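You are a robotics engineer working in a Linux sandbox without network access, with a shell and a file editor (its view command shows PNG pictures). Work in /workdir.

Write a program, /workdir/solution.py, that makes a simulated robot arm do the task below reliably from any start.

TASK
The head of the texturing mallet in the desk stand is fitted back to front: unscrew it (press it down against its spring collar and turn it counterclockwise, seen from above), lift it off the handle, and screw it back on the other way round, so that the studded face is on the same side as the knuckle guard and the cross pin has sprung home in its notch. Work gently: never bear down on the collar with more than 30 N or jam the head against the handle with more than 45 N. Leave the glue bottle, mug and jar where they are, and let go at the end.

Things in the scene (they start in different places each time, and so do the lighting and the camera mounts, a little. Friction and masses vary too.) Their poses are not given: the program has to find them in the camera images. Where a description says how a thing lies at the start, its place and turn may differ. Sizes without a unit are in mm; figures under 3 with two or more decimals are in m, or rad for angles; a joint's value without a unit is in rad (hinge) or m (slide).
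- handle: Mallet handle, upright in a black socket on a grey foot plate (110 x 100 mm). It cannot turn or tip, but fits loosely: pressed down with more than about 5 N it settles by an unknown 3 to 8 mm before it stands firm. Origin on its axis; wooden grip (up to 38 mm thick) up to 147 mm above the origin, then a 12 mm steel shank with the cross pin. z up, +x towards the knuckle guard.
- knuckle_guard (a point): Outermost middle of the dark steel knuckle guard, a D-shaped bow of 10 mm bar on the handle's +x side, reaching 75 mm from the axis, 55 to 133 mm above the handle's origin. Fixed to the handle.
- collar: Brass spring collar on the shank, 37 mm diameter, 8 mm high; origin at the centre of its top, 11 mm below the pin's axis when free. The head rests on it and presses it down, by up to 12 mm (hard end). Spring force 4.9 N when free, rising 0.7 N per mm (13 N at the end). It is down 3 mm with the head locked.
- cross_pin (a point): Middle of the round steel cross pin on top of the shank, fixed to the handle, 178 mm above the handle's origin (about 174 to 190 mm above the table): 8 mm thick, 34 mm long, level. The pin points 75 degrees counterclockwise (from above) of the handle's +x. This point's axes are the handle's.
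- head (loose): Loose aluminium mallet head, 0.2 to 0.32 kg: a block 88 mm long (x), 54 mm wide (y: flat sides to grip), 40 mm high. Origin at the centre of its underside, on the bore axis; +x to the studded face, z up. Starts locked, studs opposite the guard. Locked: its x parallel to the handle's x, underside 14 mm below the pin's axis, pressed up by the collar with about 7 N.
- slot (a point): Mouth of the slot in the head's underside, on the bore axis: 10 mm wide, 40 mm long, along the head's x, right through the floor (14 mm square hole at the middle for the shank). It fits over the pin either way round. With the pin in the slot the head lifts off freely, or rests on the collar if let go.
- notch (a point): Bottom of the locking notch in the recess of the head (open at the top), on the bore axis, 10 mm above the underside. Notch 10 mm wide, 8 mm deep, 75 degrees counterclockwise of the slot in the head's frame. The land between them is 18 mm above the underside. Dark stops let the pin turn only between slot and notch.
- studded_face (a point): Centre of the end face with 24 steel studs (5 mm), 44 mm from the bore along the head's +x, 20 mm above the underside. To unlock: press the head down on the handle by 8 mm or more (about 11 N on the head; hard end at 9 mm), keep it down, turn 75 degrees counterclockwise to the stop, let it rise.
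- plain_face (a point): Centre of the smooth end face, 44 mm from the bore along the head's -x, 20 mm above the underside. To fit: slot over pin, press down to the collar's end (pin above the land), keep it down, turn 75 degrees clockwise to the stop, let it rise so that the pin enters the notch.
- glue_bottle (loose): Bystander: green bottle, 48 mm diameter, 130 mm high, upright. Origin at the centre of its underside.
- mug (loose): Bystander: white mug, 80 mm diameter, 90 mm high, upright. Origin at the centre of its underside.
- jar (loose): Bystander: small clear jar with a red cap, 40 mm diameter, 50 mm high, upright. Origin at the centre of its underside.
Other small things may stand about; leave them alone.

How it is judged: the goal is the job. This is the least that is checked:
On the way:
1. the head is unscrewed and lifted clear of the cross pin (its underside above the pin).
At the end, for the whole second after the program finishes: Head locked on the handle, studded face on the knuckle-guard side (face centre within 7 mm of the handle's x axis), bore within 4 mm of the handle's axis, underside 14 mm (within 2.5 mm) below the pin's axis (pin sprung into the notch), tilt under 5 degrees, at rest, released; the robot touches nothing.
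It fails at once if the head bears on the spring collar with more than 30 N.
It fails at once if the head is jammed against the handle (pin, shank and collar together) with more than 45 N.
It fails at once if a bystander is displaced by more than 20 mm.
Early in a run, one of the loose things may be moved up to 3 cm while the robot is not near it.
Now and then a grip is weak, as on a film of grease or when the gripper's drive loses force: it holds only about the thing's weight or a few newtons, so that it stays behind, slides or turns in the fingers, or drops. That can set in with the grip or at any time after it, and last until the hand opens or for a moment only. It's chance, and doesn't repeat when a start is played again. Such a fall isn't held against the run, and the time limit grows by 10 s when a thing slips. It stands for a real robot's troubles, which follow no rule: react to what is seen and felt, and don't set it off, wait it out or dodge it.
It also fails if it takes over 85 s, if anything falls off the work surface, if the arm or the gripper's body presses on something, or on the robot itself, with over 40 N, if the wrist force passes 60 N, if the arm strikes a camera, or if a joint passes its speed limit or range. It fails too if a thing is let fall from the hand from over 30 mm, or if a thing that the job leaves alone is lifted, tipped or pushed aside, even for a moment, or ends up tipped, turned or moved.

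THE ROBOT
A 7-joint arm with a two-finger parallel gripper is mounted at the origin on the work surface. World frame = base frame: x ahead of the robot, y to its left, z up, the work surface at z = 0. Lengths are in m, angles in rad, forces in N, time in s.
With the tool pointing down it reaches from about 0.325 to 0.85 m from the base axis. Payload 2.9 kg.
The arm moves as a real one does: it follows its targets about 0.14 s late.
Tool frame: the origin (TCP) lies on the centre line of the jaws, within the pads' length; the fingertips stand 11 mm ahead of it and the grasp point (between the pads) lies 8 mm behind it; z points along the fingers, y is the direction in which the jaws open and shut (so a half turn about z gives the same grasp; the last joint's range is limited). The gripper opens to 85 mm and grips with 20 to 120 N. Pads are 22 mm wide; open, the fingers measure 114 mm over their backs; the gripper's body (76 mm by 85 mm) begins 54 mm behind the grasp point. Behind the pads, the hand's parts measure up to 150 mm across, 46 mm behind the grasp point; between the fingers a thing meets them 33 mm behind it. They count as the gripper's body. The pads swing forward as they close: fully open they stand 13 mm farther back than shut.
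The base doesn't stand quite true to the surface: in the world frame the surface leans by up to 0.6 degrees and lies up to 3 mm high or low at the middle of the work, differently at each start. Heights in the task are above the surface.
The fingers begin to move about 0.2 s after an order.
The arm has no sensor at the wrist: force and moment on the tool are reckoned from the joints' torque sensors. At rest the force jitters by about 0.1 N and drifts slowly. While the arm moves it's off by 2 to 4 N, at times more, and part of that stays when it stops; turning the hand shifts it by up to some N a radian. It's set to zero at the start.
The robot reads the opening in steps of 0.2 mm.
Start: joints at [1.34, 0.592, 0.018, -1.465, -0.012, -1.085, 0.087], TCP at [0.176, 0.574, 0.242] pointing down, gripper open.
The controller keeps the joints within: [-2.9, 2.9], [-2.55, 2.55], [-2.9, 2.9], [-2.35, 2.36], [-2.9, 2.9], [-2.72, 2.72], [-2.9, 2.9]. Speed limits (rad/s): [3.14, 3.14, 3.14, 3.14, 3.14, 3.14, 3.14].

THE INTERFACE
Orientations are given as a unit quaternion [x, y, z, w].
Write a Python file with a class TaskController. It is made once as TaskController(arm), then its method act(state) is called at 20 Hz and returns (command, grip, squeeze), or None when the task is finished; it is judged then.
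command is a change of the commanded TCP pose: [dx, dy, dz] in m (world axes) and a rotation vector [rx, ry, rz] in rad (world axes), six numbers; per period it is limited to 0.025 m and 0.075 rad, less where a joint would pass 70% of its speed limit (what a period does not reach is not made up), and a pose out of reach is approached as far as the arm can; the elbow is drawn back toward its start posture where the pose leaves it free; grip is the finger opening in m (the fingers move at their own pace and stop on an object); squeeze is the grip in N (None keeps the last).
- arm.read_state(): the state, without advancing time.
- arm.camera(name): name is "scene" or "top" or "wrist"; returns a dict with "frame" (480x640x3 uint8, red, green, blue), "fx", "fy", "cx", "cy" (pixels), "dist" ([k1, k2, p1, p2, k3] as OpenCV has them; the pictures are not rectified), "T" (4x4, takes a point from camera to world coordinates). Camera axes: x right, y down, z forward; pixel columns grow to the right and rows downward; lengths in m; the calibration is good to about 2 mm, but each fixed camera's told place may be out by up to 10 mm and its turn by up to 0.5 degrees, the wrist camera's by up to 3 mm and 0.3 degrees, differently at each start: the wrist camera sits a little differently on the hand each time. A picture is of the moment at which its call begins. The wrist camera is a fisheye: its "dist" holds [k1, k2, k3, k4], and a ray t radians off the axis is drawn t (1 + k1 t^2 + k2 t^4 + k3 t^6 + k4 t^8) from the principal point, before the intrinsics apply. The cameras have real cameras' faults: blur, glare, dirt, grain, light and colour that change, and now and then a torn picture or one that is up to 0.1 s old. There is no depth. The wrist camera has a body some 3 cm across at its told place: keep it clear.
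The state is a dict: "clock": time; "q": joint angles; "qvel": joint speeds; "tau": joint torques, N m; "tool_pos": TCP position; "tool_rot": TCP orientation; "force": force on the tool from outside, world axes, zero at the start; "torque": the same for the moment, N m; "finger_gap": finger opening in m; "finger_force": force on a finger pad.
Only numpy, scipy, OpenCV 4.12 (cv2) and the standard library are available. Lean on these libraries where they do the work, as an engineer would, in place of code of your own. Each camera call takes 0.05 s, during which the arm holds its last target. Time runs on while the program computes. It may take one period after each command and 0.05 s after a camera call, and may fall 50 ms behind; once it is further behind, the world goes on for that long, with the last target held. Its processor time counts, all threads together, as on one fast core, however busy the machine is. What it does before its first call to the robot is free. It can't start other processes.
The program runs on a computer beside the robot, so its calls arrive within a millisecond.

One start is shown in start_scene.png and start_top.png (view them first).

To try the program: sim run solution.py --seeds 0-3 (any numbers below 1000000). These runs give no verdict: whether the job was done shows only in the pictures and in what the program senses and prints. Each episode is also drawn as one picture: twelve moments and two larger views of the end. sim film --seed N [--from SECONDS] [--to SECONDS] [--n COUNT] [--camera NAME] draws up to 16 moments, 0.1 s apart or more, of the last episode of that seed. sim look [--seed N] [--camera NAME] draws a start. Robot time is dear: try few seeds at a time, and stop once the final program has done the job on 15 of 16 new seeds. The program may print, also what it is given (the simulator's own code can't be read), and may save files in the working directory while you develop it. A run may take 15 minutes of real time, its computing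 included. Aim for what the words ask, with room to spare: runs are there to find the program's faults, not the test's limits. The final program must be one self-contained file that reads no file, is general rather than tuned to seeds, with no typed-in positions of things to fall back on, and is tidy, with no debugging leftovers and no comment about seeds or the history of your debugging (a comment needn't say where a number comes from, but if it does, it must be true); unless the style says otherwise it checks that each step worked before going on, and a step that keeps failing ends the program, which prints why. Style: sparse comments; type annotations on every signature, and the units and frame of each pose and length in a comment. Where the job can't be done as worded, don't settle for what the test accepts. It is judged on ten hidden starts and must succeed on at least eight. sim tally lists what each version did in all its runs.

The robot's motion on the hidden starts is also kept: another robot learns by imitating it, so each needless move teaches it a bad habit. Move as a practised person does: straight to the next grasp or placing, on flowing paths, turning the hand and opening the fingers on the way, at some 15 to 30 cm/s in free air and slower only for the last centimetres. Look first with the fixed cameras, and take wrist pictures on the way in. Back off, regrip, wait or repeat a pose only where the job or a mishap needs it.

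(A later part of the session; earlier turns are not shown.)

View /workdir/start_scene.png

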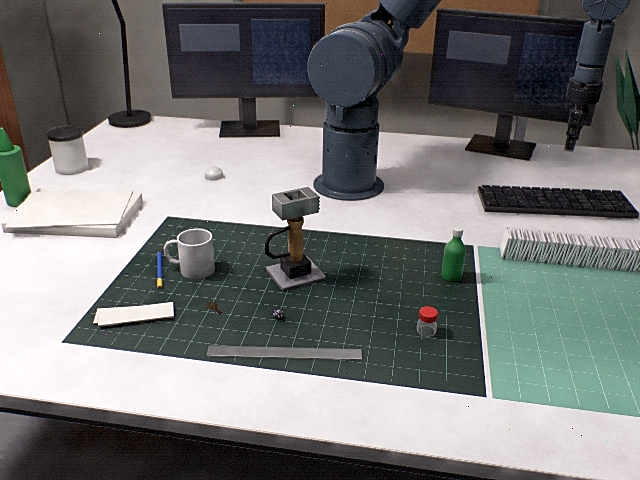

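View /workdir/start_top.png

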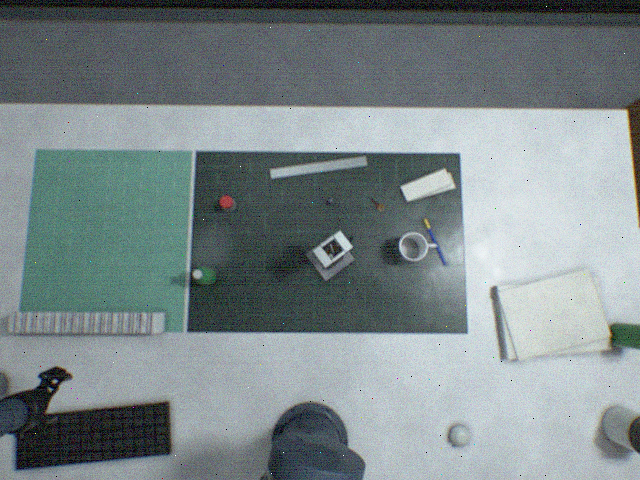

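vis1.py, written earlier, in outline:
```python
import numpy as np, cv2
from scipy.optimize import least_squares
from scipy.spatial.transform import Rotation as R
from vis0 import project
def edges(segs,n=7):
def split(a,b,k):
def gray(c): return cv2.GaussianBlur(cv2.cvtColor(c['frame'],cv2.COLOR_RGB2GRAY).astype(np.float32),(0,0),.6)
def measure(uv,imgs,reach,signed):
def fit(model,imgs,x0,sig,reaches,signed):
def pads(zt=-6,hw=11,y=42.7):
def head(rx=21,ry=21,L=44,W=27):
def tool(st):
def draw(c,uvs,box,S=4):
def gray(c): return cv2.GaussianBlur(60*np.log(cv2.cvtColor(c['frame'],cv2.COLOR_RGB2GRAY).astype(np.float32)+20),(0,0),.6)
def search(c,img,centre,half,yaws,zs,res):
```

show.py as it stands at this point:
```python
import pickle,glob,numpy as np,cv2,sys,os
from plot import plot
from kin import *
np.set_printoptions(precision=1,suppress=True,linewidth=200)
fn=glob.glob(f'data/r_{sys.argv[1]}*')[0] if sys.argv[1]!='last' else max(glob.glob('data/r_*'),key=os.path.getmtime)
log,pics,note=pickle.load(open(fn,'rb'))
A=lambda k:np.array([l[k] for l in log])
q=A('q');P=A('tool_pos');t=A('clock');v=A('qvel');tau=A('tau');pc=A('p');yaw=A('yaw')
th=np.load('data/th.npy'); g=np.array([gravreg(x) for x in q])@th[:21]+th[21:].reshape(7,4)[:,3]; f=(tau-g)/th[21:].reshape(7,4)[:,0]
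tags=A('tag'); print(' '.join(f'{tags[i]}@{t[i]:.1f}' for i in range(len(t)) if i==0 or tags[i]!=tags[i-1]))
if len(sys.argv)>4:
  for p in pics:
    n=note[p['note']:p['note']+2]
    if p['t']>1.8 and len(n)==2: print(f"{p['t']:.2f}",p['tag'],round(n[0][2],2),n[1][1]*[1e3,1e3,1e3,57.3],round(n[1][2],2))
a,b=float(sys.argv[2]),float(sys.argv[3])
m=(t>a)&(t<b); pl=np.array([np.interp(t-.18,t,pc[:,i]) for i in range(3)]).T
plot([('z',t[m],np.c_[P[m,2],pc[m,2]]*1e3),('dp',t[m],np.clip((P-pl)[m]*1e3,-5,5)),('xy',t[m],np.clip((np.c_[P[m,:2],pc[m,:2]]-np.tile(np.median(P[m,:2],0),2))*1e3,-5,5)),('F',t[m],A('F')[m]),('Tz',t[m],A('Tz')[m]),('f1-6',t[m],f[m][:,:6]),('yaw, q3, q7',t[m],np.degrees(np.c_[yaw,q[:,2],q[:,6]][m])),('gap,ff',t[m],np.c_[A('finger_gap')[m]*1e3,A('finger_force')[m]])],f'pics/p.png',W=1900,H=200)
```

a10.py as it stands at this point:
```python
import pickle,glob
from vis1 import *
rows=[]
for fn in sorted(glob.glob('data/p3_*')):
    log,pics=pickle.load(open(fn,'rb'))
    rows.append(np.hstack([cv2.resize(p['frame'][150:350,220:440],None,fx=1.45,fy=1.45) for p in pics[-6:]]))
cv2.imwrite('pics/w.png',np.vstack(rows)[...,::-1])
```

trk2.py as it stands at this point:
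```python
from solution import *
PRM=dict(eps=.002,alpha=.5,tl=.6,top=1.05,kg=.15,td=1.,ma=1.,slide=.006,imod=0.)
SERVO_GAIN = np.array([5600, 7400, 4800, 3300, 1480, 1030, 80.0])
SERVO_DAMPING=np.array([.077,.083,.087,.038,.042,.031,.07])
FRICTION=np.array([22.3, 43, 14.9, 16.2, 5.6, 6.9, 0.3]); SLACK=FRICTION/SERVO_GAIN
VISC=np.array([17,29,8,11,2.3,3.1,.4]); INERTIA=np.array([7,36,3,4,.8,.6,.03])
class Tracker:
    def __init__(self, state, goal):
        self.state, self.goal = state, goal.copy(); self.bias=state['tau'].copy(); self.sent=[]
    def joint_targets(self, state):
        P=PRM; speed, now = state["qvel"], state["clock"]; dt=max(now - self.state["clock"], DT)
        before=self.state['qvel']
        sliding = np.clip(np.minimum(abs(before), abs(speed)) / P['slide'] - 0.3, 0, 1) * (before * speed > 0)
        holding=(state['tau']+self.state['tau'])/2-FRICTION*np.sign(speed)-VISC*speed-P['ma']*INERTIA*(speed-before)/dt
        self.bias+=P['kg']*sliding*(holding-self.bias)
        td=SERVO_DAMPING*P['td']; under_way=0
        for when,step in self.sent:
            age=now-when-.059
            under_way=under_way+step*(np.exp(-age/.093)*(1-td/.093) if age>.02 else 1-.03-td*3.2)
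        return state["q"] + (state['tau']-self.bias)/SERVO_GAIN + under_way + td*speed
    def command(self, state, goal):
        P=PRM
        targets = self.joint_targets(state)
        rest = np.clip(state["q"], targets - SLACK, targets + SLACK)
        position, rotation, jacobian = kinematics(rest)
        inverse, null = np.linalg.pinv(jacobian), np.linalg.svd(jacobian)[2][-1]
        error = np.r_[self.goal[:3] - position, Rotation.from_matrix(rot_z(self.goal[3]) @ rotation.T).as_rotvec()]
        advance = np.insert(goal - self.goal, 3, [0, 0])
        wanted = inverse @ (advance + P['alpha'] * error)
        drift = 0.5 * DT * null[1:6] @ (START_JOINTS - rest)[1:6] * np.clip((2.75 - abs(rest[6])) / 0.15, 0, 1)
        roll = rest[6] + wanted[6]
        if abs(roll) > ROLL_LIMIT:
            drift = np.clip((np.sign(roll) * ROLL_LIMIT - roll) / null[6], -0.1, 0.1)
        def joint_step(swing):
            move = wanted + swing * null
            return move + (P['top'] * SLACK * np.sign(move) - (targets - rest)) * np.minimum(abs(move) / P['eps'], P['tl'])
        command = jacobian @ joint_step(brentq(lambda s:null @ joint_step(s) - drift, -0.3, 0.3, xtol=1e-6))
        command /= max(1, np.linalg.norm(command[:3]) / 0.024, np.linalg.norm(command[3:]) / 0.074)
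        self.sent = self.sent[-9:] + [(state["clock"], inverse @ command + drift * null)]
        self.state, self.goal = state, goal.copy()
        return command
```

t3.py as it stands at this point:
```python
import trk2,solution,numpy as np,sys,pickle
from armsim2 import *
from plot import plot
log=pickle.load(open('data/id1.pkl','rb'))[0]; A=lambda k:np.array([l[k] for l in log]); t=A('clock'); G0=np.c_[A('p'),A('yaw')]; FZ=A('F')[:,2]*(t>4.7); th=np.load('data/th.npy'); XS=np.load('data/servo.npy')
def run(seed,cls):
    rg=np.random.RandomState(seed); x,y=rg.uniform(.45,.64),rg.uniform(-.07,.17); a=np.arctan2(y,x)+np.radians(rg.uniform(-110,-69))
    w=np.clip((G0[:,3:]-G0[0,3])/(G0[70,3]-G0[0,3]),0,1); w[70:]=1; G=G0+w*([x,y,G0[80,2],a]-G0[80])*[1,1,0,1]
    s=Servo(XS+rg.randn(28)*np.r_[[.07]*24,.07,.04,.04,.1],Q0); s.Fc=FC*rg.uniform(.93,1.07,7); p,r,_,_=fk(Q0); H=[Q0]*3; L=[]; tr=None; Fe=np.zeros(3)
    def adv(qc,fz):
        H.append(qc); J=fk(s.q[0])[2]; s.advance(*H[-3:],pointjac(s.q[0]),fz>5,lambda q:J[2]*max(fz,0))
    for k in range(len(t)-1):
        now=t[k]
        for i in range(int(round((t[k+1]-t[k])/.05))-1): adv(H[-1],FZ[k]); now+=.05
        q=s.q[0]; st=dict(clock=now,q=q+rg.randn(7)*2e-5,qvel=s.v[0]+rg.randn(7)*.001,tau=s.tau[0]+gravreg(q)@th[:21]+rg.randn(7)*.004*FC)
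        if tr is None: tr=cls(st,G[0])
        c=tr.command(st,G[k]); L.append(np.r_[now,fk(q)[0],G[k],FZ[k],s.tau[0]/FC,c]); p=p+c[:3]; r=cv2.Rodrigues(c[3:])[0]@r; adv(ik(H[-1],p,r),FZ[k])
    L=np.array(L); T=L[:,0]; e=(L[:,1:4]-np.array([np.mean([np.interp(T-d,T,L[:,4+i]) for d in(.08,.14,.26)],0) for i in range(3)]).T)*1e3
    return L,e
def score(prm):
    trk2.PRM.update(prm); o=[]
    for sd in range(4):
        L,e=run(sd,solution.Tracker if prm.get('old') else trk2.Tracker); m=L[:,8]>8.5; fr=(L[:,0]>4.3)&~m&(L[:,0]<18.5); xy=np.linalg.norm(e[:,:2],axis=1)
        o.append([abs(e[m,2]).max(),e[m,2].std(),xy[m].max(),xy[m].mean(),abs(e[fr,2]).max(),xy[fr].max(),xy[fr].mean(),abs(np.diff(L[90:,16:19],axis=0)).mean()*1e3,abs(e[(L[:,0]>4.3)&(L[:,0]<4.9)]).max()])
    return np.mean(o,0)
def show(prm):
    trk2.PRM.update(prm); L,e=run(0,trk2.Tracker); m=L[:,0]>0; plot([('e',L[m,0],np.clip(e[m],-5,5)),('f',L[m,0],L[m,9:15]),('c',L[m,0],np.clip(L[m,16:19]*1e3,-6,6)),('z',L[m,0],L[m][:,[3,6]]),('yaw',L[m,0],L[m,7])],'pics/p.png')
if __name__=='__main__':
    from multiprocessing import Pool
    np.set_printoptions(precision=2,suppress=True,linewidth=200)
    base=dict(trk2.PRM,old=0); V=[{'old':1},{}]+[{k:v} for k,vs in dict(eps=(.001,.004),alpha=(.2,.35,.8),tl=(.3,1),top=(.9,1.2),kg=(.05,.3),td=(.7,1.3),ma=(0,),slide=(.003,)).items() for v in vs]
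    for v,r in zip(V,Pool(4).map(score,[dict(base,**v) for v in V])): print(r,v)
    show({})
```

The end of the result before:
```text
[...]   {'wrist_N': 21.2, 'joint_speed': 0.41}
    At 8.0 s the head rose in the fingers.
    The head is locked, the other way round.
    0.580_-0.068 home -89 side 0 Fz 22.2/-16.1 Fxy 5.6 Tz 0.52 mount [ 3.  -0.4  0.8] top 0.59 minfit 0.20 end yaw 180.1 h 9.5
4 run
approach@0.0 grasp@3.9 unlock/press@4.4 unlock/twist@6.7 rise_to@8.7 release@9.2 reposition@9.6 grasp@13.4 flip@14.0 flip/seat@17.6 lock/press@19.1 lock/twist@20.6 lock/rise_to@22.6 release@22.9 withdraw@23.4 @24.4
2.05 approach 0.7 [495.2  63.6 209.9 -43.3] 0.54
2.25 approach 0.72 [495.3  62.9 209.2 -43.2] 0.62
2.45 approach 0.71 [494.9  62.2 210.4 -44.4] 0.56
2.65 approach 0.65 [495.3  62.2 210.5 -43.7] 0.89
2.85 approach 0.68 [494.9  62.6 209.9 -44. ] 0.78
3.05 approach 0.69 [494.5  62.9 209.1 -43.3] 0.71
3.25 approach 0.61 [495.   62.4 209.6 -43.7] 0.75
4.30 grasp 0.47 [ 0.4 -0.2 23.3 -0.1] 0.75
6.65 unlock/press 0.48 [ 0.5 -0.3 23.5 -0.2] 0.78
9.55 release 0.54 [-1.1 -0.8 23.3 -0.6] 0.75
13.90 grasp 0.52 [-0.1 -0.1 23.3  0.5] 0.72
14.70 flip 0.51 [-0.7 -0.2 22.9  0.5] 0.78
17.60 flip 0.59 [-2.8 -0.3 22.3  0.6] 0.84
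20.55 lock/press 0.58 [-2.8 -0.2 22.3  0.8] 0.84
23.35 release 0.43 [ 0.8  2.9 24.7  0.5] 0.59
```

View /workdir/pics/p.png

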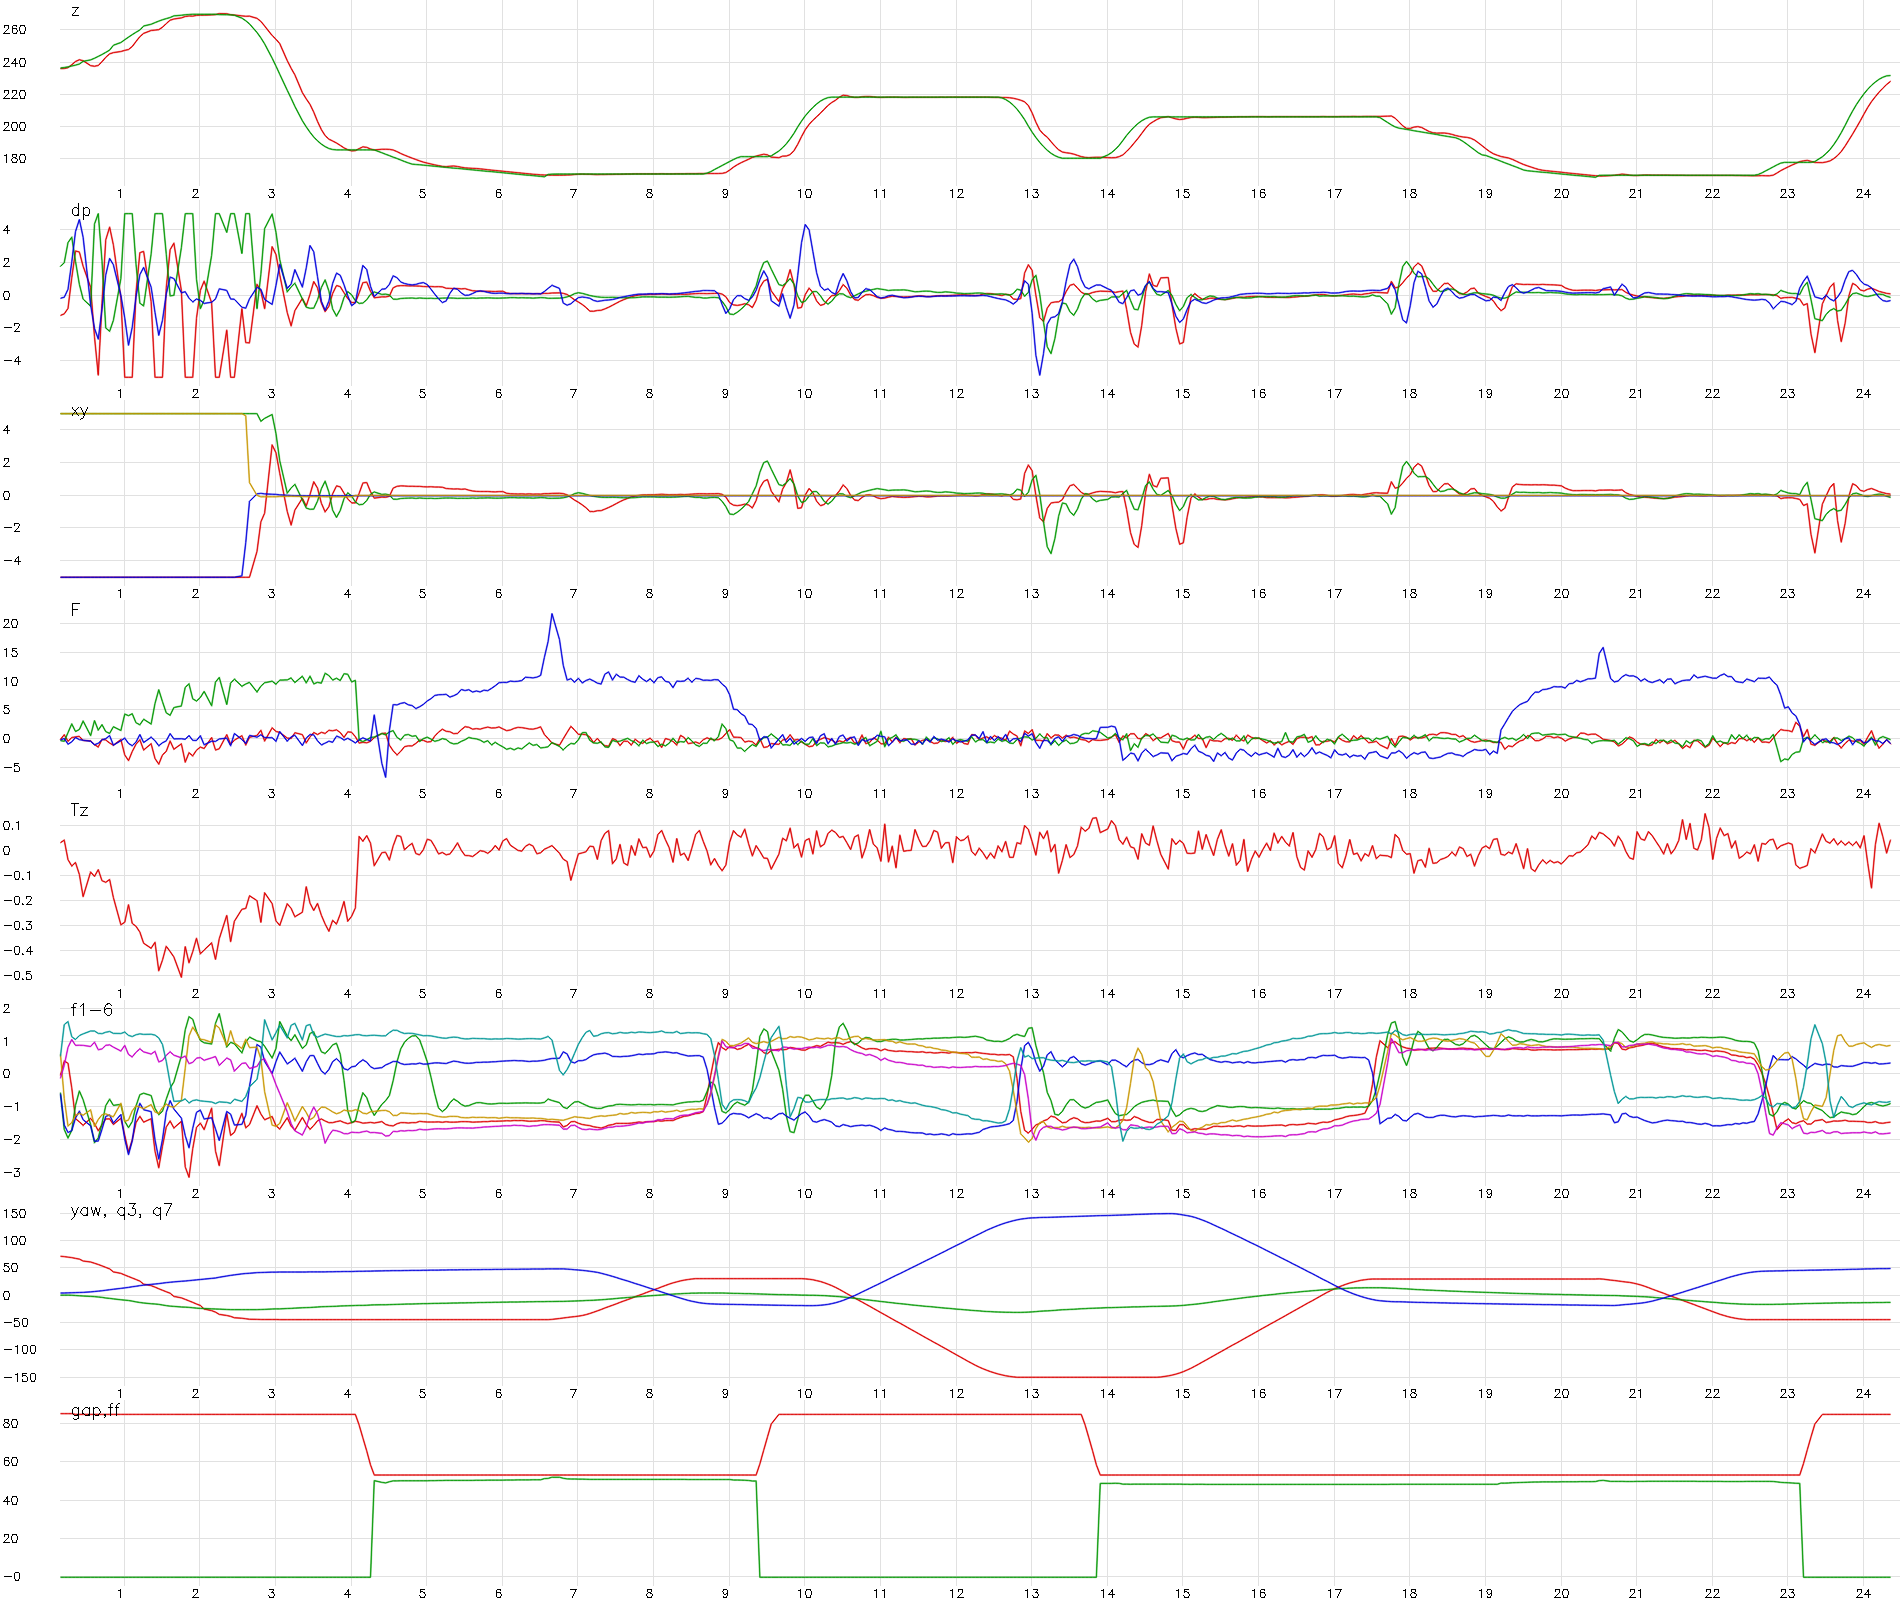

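```bash
cd /workdir; cat > showpics.py <<'E'
import pickle,glob,sys,numpy as np,cv2,solution as S
from vis1 import draw
log,pics,note=pickle.load(open(glob.glob(f'data/r_{sys.argv[1]}*')[0],'rb')); ims=[]
for p in pics:
    if p['tag']=='approach' or not(float(sys.argv[2])<p['t']<float(sys.argv[3])): continue
    x=note[p['note']+1][1]; im=draw(p,[S.project(p,S.HELD_EDGES@S.rot_z(x[3]).T+x[:3])],(255,180,415,390),3); cv2.putText(im,f"{p['t']:.1f} {p['tag']} {note[p['note']+1][2]:.2f}",(5,20),0,.6,(255,255,0),2); ims.append(im)
ims=ims[:12]; ims+=[ims[0]*0]*(-len(ims)%4)
cv2.imwrite(sys.argv[4] if len(sys.argv)>4 else 'pics/w.png',np.vstack([np.hstack(ims[i:i+4]) for i in range(0,len(ims),4)])[...,::-1])
E
python3 showpics.py 0.49 0 60; python3 showpics.py 0.58 0 60 pics/z.png; python3 show.py 0.58 3.5 60 v
```

View /workdir/pics/p.png

View /workdir/pics/w.png

View /workdir/pics/z.png

```text
approach@0.0 grasp@4.4 unlock/press@5.0 unlock/twist@6.8 release@7.6 reposition@8.0 grasp@9.0 unlock/press@9.5 unlock/twist@10.5 flip@12.6 flip/seat@16.4 lock/press@17.9 lock/twist@19.3 lock/rise_to@21.3 release@21.7 withdraw@22.1 @23.1
2.60 approach 0.7 [590.4 -70.3 207.4 -95.6] 0.62
2.80 approach 0.75 [591.  -66.9 206.9 -96. ] 0.73
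3.00 approach 0.7 [591.3 -66.6 206.9 -95.9] 0.68
3.20 approach 0.69 [591.3 -66.5 205.7 -95.1] 0.77
3.40 approach 0.74 [591.1 -66.4 206.  -95.2] 0.88
3.60 approach 0.72 [591.1 -66.6 206.1 -95.3] 0.76
3.80 approach 0.74 [591.1 -66.5 205.9 -95.6] 0.89
4.85 grasp 0.57 [ 0.  -0.2 22.3 -0.2] 0.66
6.75 unlock/press 0.58 [ 0.1 -0.1 22.5 -0.4] 0.59
8.00 release 0.16 [-3.9 -3.  18.4  1. ] 0.2
8.05 release 0.23 [ -5.4  -2.8  17.8 -12.4] 0.31
8.10 release 0.44 [ -1.1  -1.8  30.6 -15.3] 0.64
9.41 grasp 0.5 [ 0.5 -0.  27.2 -0.3] 0.64
10.51 unlock/press 0.53 [ 0.4 -0.  27.  -0.3] 0.66
13.51 flip 0.53 [ 0.4 -0.1 27.3  0.2] 0.75
16.41 flip 0.52 [ 0.3 -0.1 26.4 -0.2] 0.51
19.26 lock/press 0.54 [ 0.3 -0.1 26.5 -0.2] 0.54
22.06 release 0.51 [ 1.7  1.4 24.9  0.1] 0.78
```

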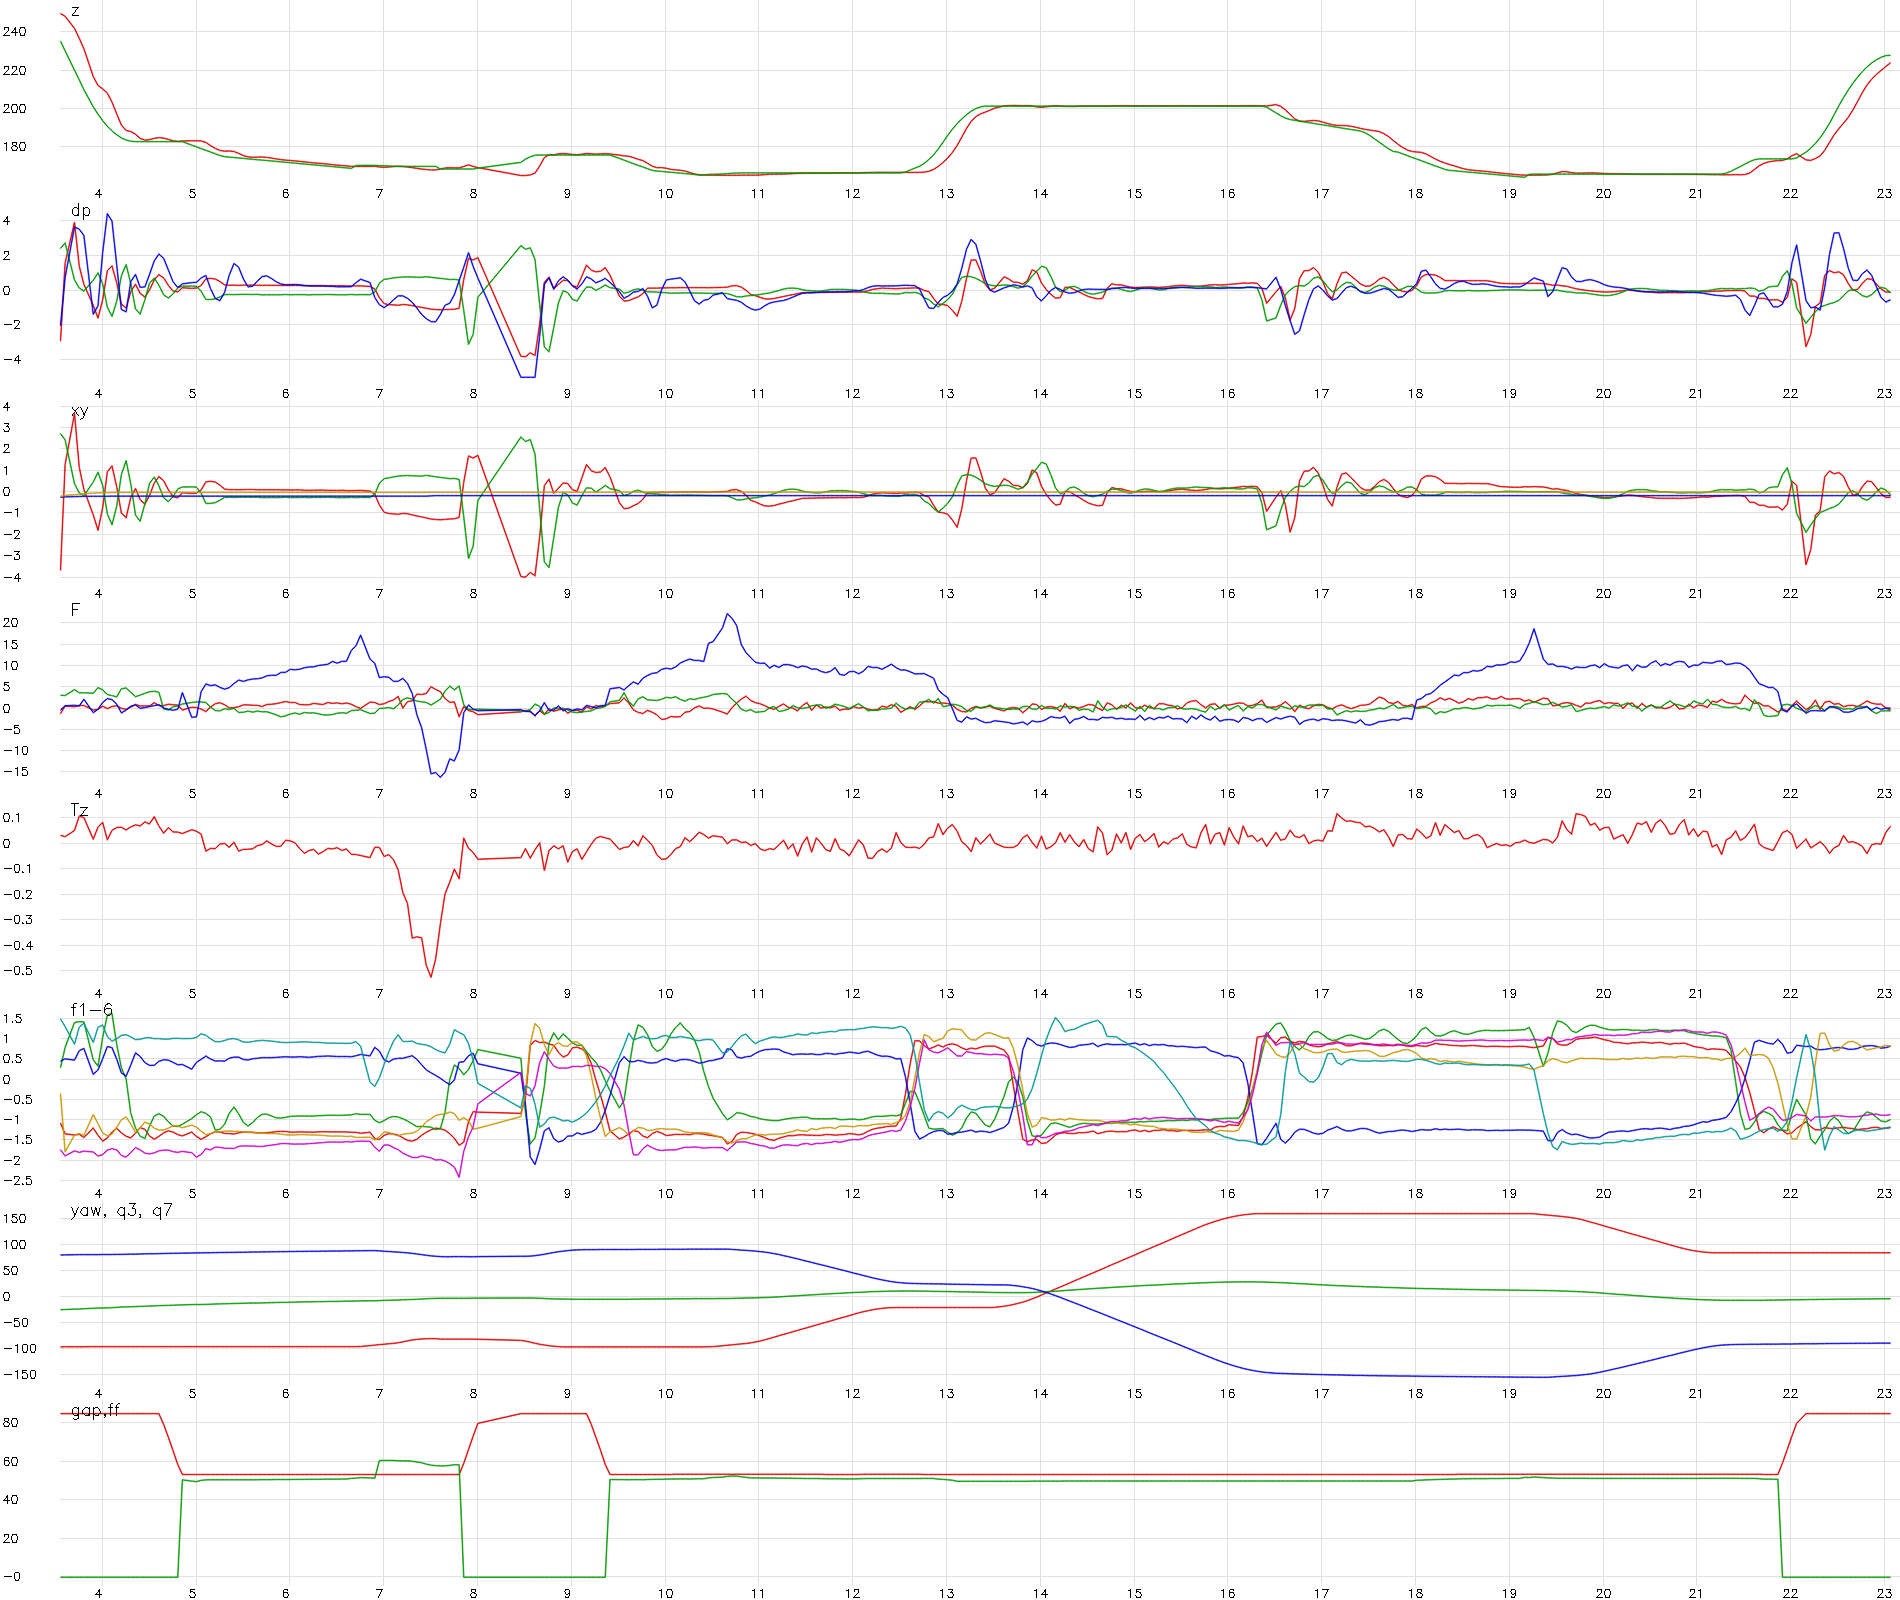

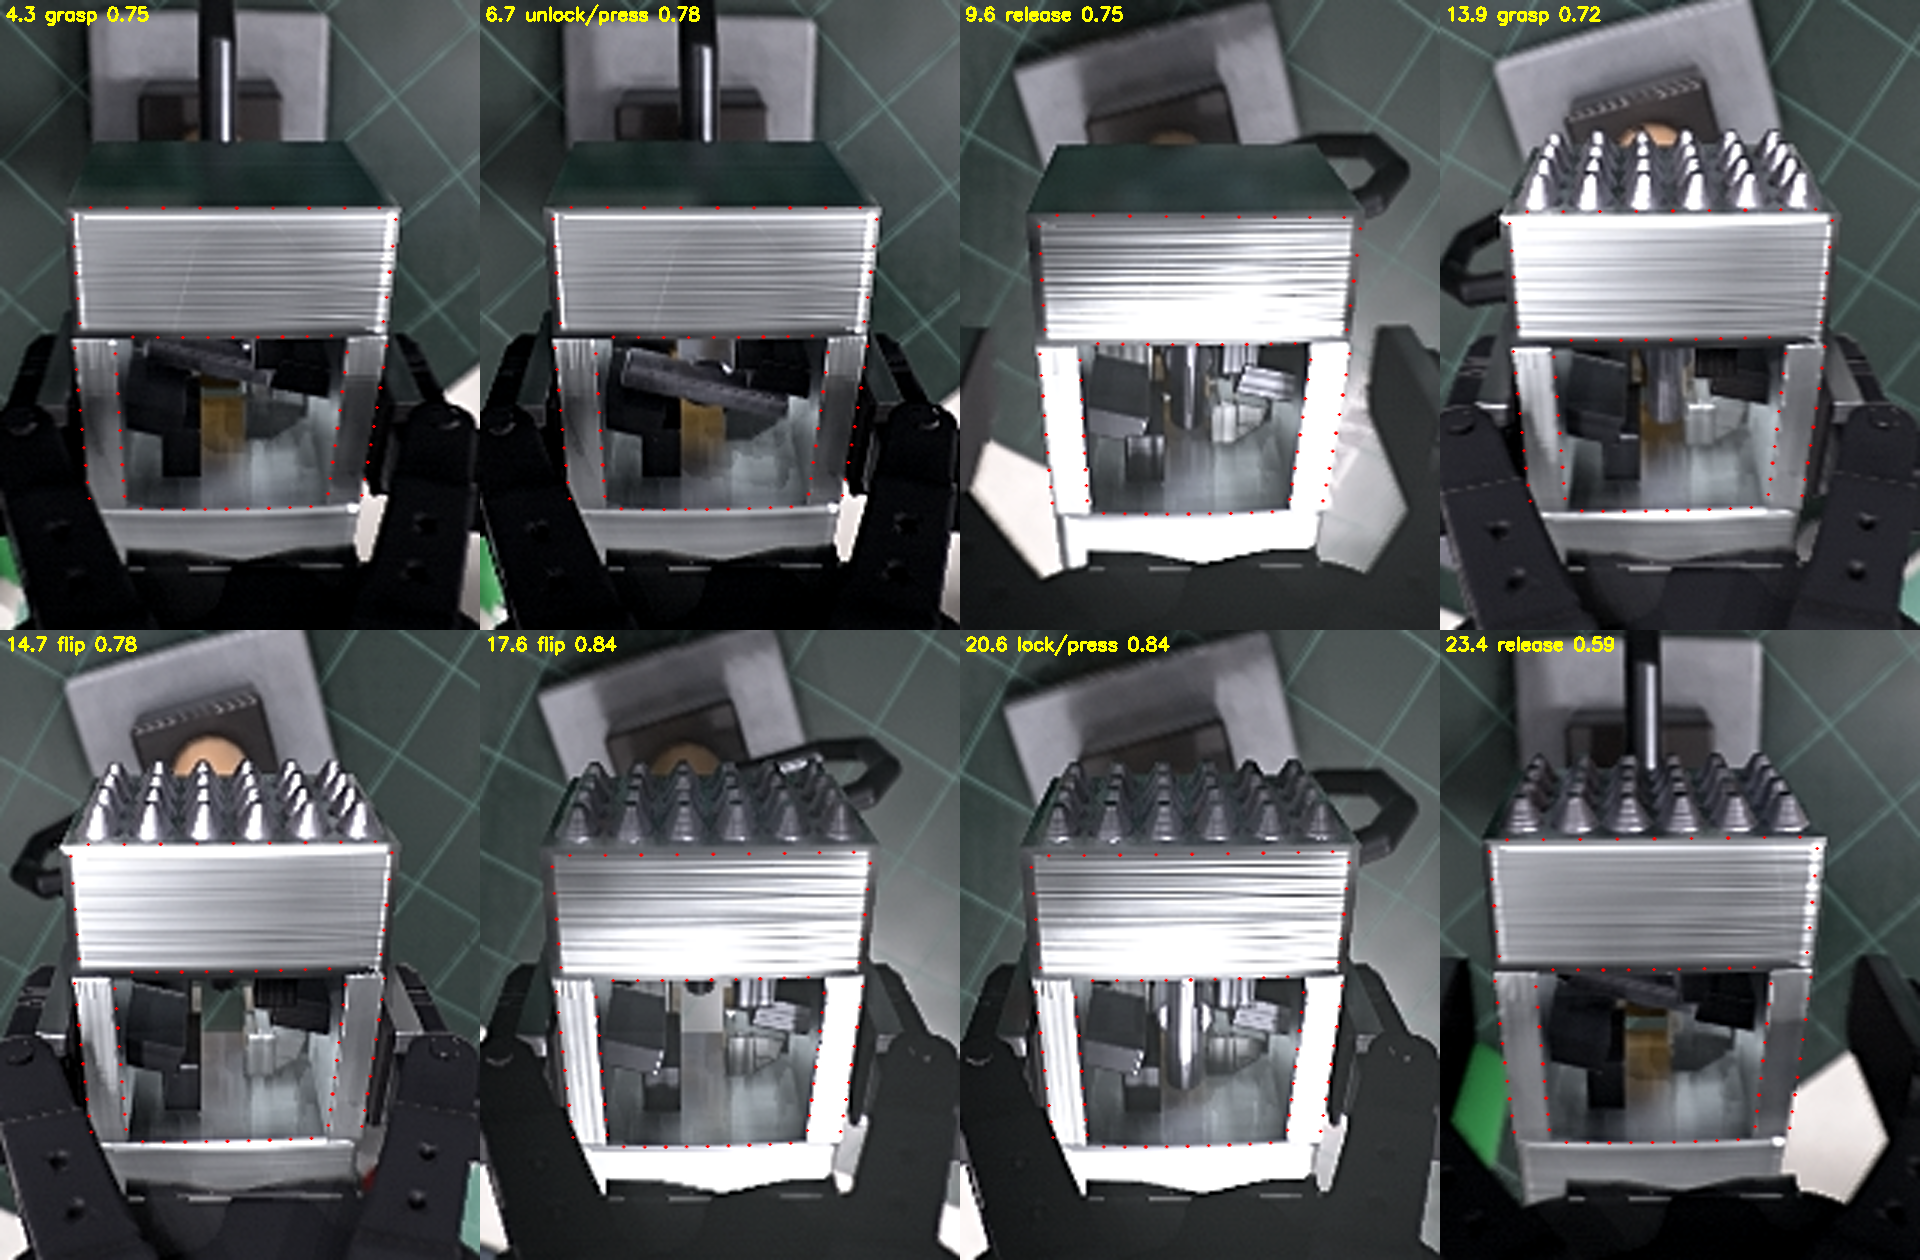

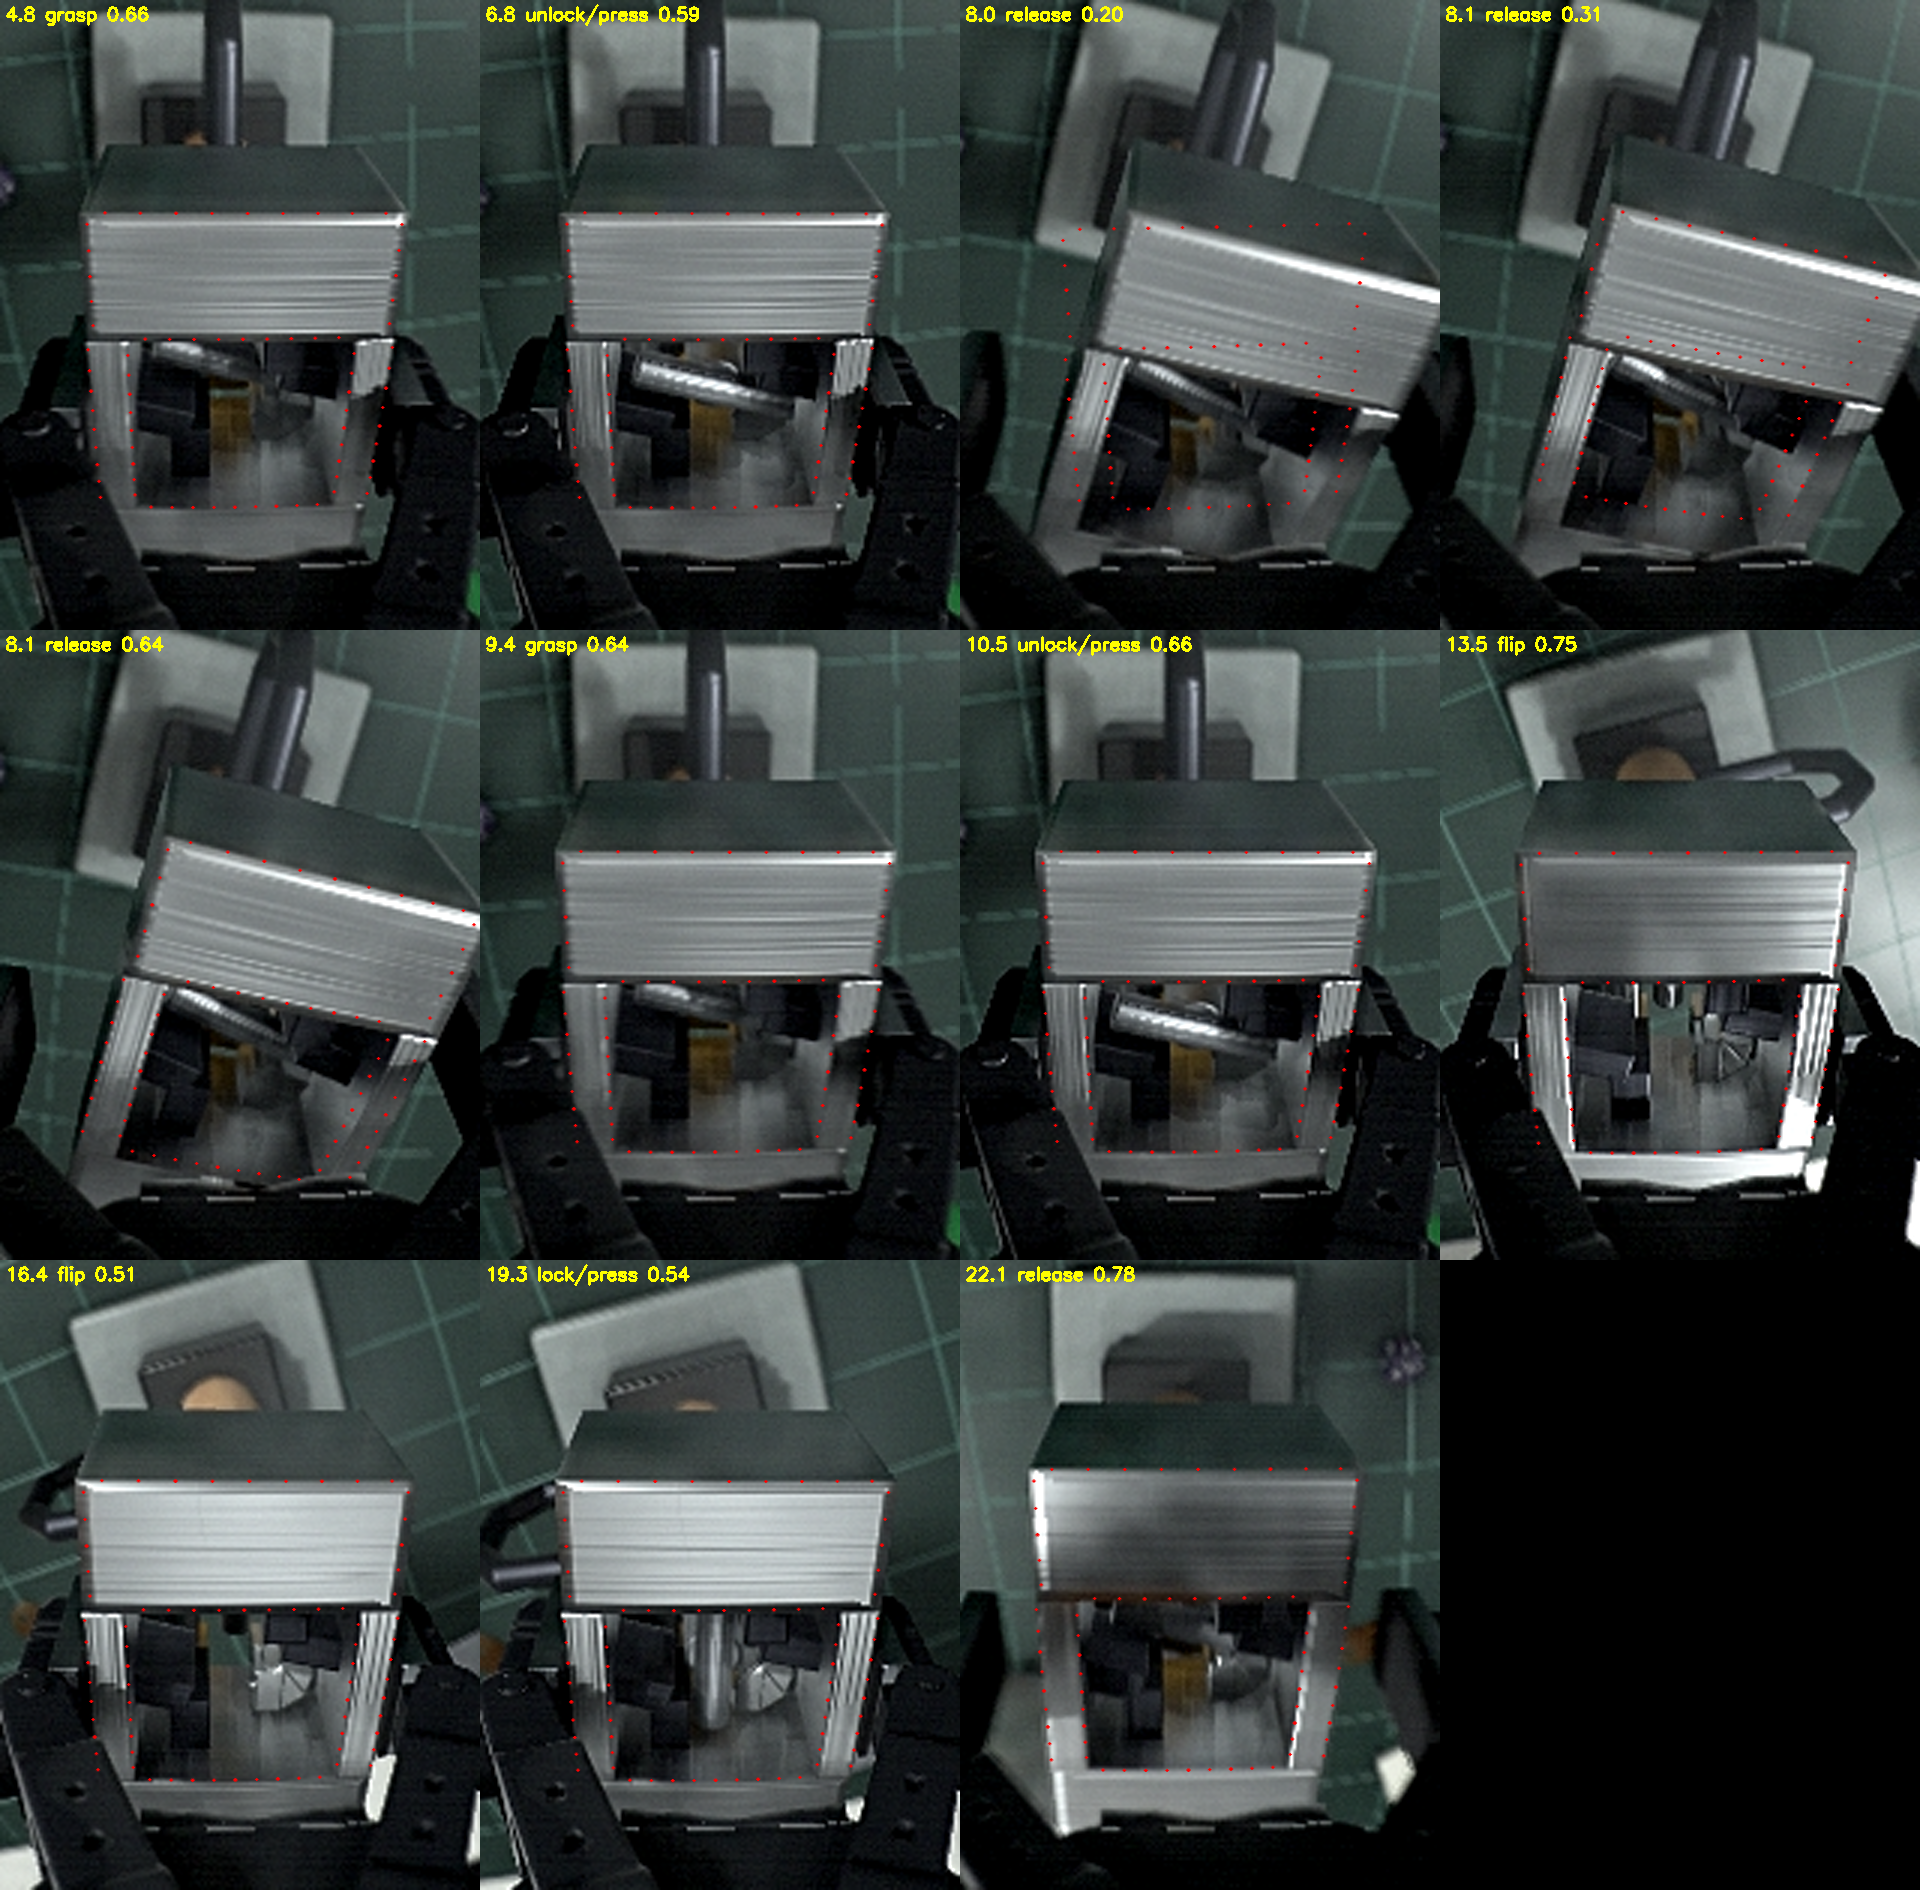

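```bash
cd /workdir; python3 - <<'E'
import pickle,glob,numpy as np
np.set_printoptions(precision=1,suppress=True,linewidth=200)
for n in ('0.544','0.644'):
    log=pickle.load(open(glob.glob(f'data/r_{n}*')[0],'rb'))[0]
    for l in log:
        if l['clock']>4 and l['tag'] not in('approach','grasp') and (l['F'][2]<-6 or np.linalg.norm(l['F'][:2])>6 or abs(l['Tz'])>.2): print(n,round(l['clock'],2),l['tag'],l['F'],round(l['Tz'],2),(l['tool_pos']-l['p'])*1e3,round(l['h']*1e3,1))
    print(max(l['cpu'] for l in log[1:]),np.median([l['cpu'] for l in log]))
E
python3 - <<'E'
s=open('/workdir/trk2.py').read()
s=s.replace("PRM=dict(eps=.002,alpha=.5,tl=.6,top=1.05,kg=.15,td=1.,ma=1.,slide=.006,imod=0.)","PRM=dict(eps=.0025,alpha=.6,tl=.7,top=1.0,kg=.3,td=1.1,ma=1.,slide=.005,imod=0.,fi=.5,free=1.)")
s=s.replace("        targets = self.joint_targets(state)\n","""        b0=self.bias.copy(); targets = self.joint_targets(state)
        if self.sent:
            n=max(1,round((state['clock']-self.state['clock'])/DT))
            self.creep+=P['fi']*((targets+(self.bias-b0)/SERVO_GAIN-self.prev-self.sent[-1][1])/n-self.creep)
        else: self.creep=np.zeros(7)
        self.prev=targets; targets=targets+P['imod']*self.creep
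""").replace("P['tl'])","P['tl'])*(1 if state['fz']>5 else P['free'])")
open('/workdir/trk2.py','w').write(s)
s=open('/workdir/t3.py').read()
s=s.replace("st=dict(clock=now,","st=dict(fz=FZ[k],clock=now,")
a=s.index("V=[{'old'"); b=s.index("\n",a)
s=s[:a]+"V=[{}]+[dict(imod=i,fi=f) for i in (.7,1.5,2.5) for f in (.4,1)]+[dict(free=.5),dict(free=.5,imod=1.5),dict(free=.25),dict(alpha=.4,imod=1.5),dict(td=1.3,imod=1.5)]"+s[b:]
open('/workdir/t3.py','w').write(s)
E
OMP_NUM_THREADS=1 OPENBLAS_NUM_THREADS=1 python3 t3.py
```

```text
0.544 4.75 unlock/press [-0.1  0.3 -9.9] 0.21 [-0.4  0.4  1.7] 8.5
0.544 4.8 unlock/press [ -0.1   0.6 -12.8] 0.22 [-0.4  0.4  2.6] 7.6
0.544 7.55 unlock/twist [-1.5 -0.4 11.1] 0.22 [-0.7  0.1 -0.4] 0.5
0.544 9.05 flip [ 1.3 -1.1 10.8] 0.23 [ 0.1 -0.2 -0.2] 1.0
0.544 9.1 flip [ 1.  -1.8 10.4] 0.29 [ 0.  -0.2 -1.2] 2.0
0.544 9.15 flip [ 0.9 -1.4 10.4] 0.24 [ 0.1 -0.1 -2.2] 3.0
0.544 9.2 flip [ 0.9 -1.5 10. ] 0.22 [ 0.1 -0.1 -3.2] 4.0
0.544 9.25 flip [ 1.   0.2 10.1] 0.22 [ 0.1 -0.2 -4.2] 5.0
0.544 9.3 flip [ 1.5 -0.4  8.5] 0.24 [-0.1 -0.4 -5.5] 6.5
0.544 11.25 flip [-1.5 -0.3 -2.8] -0.22 [0.1 0.1 0.1] 36.0
0.544 12.4 flip [ 0.1 -1.2 -1.3] -0.23 [-0.   0.1  0.2] 36.0
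0.544 12.85 flip [ 0.6 -1.2 -1.5] -0.26 [-0.1  0.1  0.3] 36.0
0.544 16.6 lock/twist [ 0.7 -2.1 10.2] -0.23 [ 0.2 -0.1  0.1] 0.5
0.544 16.65 lock/twist [ 0.5 -2.1 10.4] -0.23 [0.2 0.  0.1] 0.5
0.544 17.1 lock/twist [-0.4 -2.3 10.7] -0.25 [-0.1 -0.  -0.1] 0.5
0.544 17.4 lock/twist [-0.2 -2.9 10.4] -0.26 [-0.2 -0.1 -0.2] 0.5
0.544 18.65 withdraw [-0.5 -0.1  0. ] -0.2 [-0.4  1.8 -4.9] 14.0
0.544 18.7 withdraw [-0.7 -1.4 -0.1] -0.27 [-0.4  1.  -7.1] 16.5
0.544 18.8 withdraw [ 0.3 -2.4 -1.2] -0.26 [  1.1  -1.4 -11.1] 23.0
0.544 19.4 withdraw [-0.2 -1.5 -0.3] -0.22 [-0.3 -0.3 -6.8] 61.4
0.04319037999999997 0.0008780499999999636
0.644 22.85 lock/rise_to [ 2.9 -5.7  9. ] 0.13 [ 0.7 -0.7 -0.5] 1.0
0.644 22.95 lock/rise_to [ 2.8 -5.7  8.6] 0.18 [ 0.7 -0.8 -2.8] 3.2
0.644 23.0 lock/rise_to [ 2.5 -5.3  8.8] 0.21 [ 0.7 -0.8 -4. ] 4.5
0.644 23.05 lock/rise_to [ 5.6 -8.9  7.3] 0.24 [ 0.6 -0.7 -5.1] 5.7
0.644 23.1 lock/rise_to [  6.5 -10.9   5.4] 0.21 [ 0.5 -0.5 -5.5] 7.0
0.644 23.15 lock/rise_to [  6.8 -12.8   3.5] 0.18 [ 0.5 -0.2 -5.1] 8.0
0.644 23.2 release [  7.5 -12.1   1.9] 0.13 [ 0.5 -0.3 -4.2] 8.5
0.644 23.25 release [  7.6 -11.1   1.9] 0.11 [ 0.4 -0.4 -2.9] 8.5
0.644 23.3 release [  7.8 -11.3   1.6] 0.08 [ 0.4 -0.4 -1.8] 8.5
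0.644 23.35 release [  7.2 -11.2   1.1] 0.12 [ 0.4 -0.4 -1. ] 8.5
0.644 23.4 release [  6.  -10.5   1. ] 0.13 [ 0.4 -0.4 -0.4] 8.5
0.04591992999999994 0.0009068099999999246
[1.57 0.35 1.34 0.25 2.32 2.15 0.46 0.21 2.15] {}
[1.55 0.35 1.33 0.25 2.16 2.14 0.45 0.23 1.61] {'imod': 0.7, 'fi': 0.4}
[1.55 0.35 1.33 0.25 2.09 2.2  0.46 0.27 1.37] {'imod': 0.7, 'fi': 1}
[1.53 0.35 1.33 0.26 2.03 2.18 0.46 0.25 1.04] {'imod': 1.5, 'fi': 0.4}
[1.53 0.34 1.3  0.26 2.03 2.14 0.47 0.36 0.53] {'imod': 1.5, 'fi': 1}
[1.49 0.34 1.33 0.28 1.99 2.16 0.48 0.29 0.84] {'imod': 2.5, 'fi': 0.4}
[1.5  0.34 1.27 0.28 2.18 2.61 0.55 0.48 1.61] {'imod': 2.5, 'fi': 1}
[1.57 0.35 1.34 0.25 2.23 2.4  0.45 0.18 2.11] {'free': 0.5}
[1.53 0.35 1.33 0.26 2.02 2.52 0.47 0.24 0.97] {'free': 0.5, 'imod': 1.5}
[1.57 0.35 1.34 0.25 2.25 2.68 0.47 0.18 2.12] {'free': 0.25}
[1.73 0.38 1.42 0.27 2.3  2.34 0.5  0.2  1.58] {'alpha': 0.4, 'imod': 1.5}
[1.32 0.33 1.3  0.26 1.82 2.25 0.49 0.31 0.99] {'td': 1.3, 'imod': 1.5}
```

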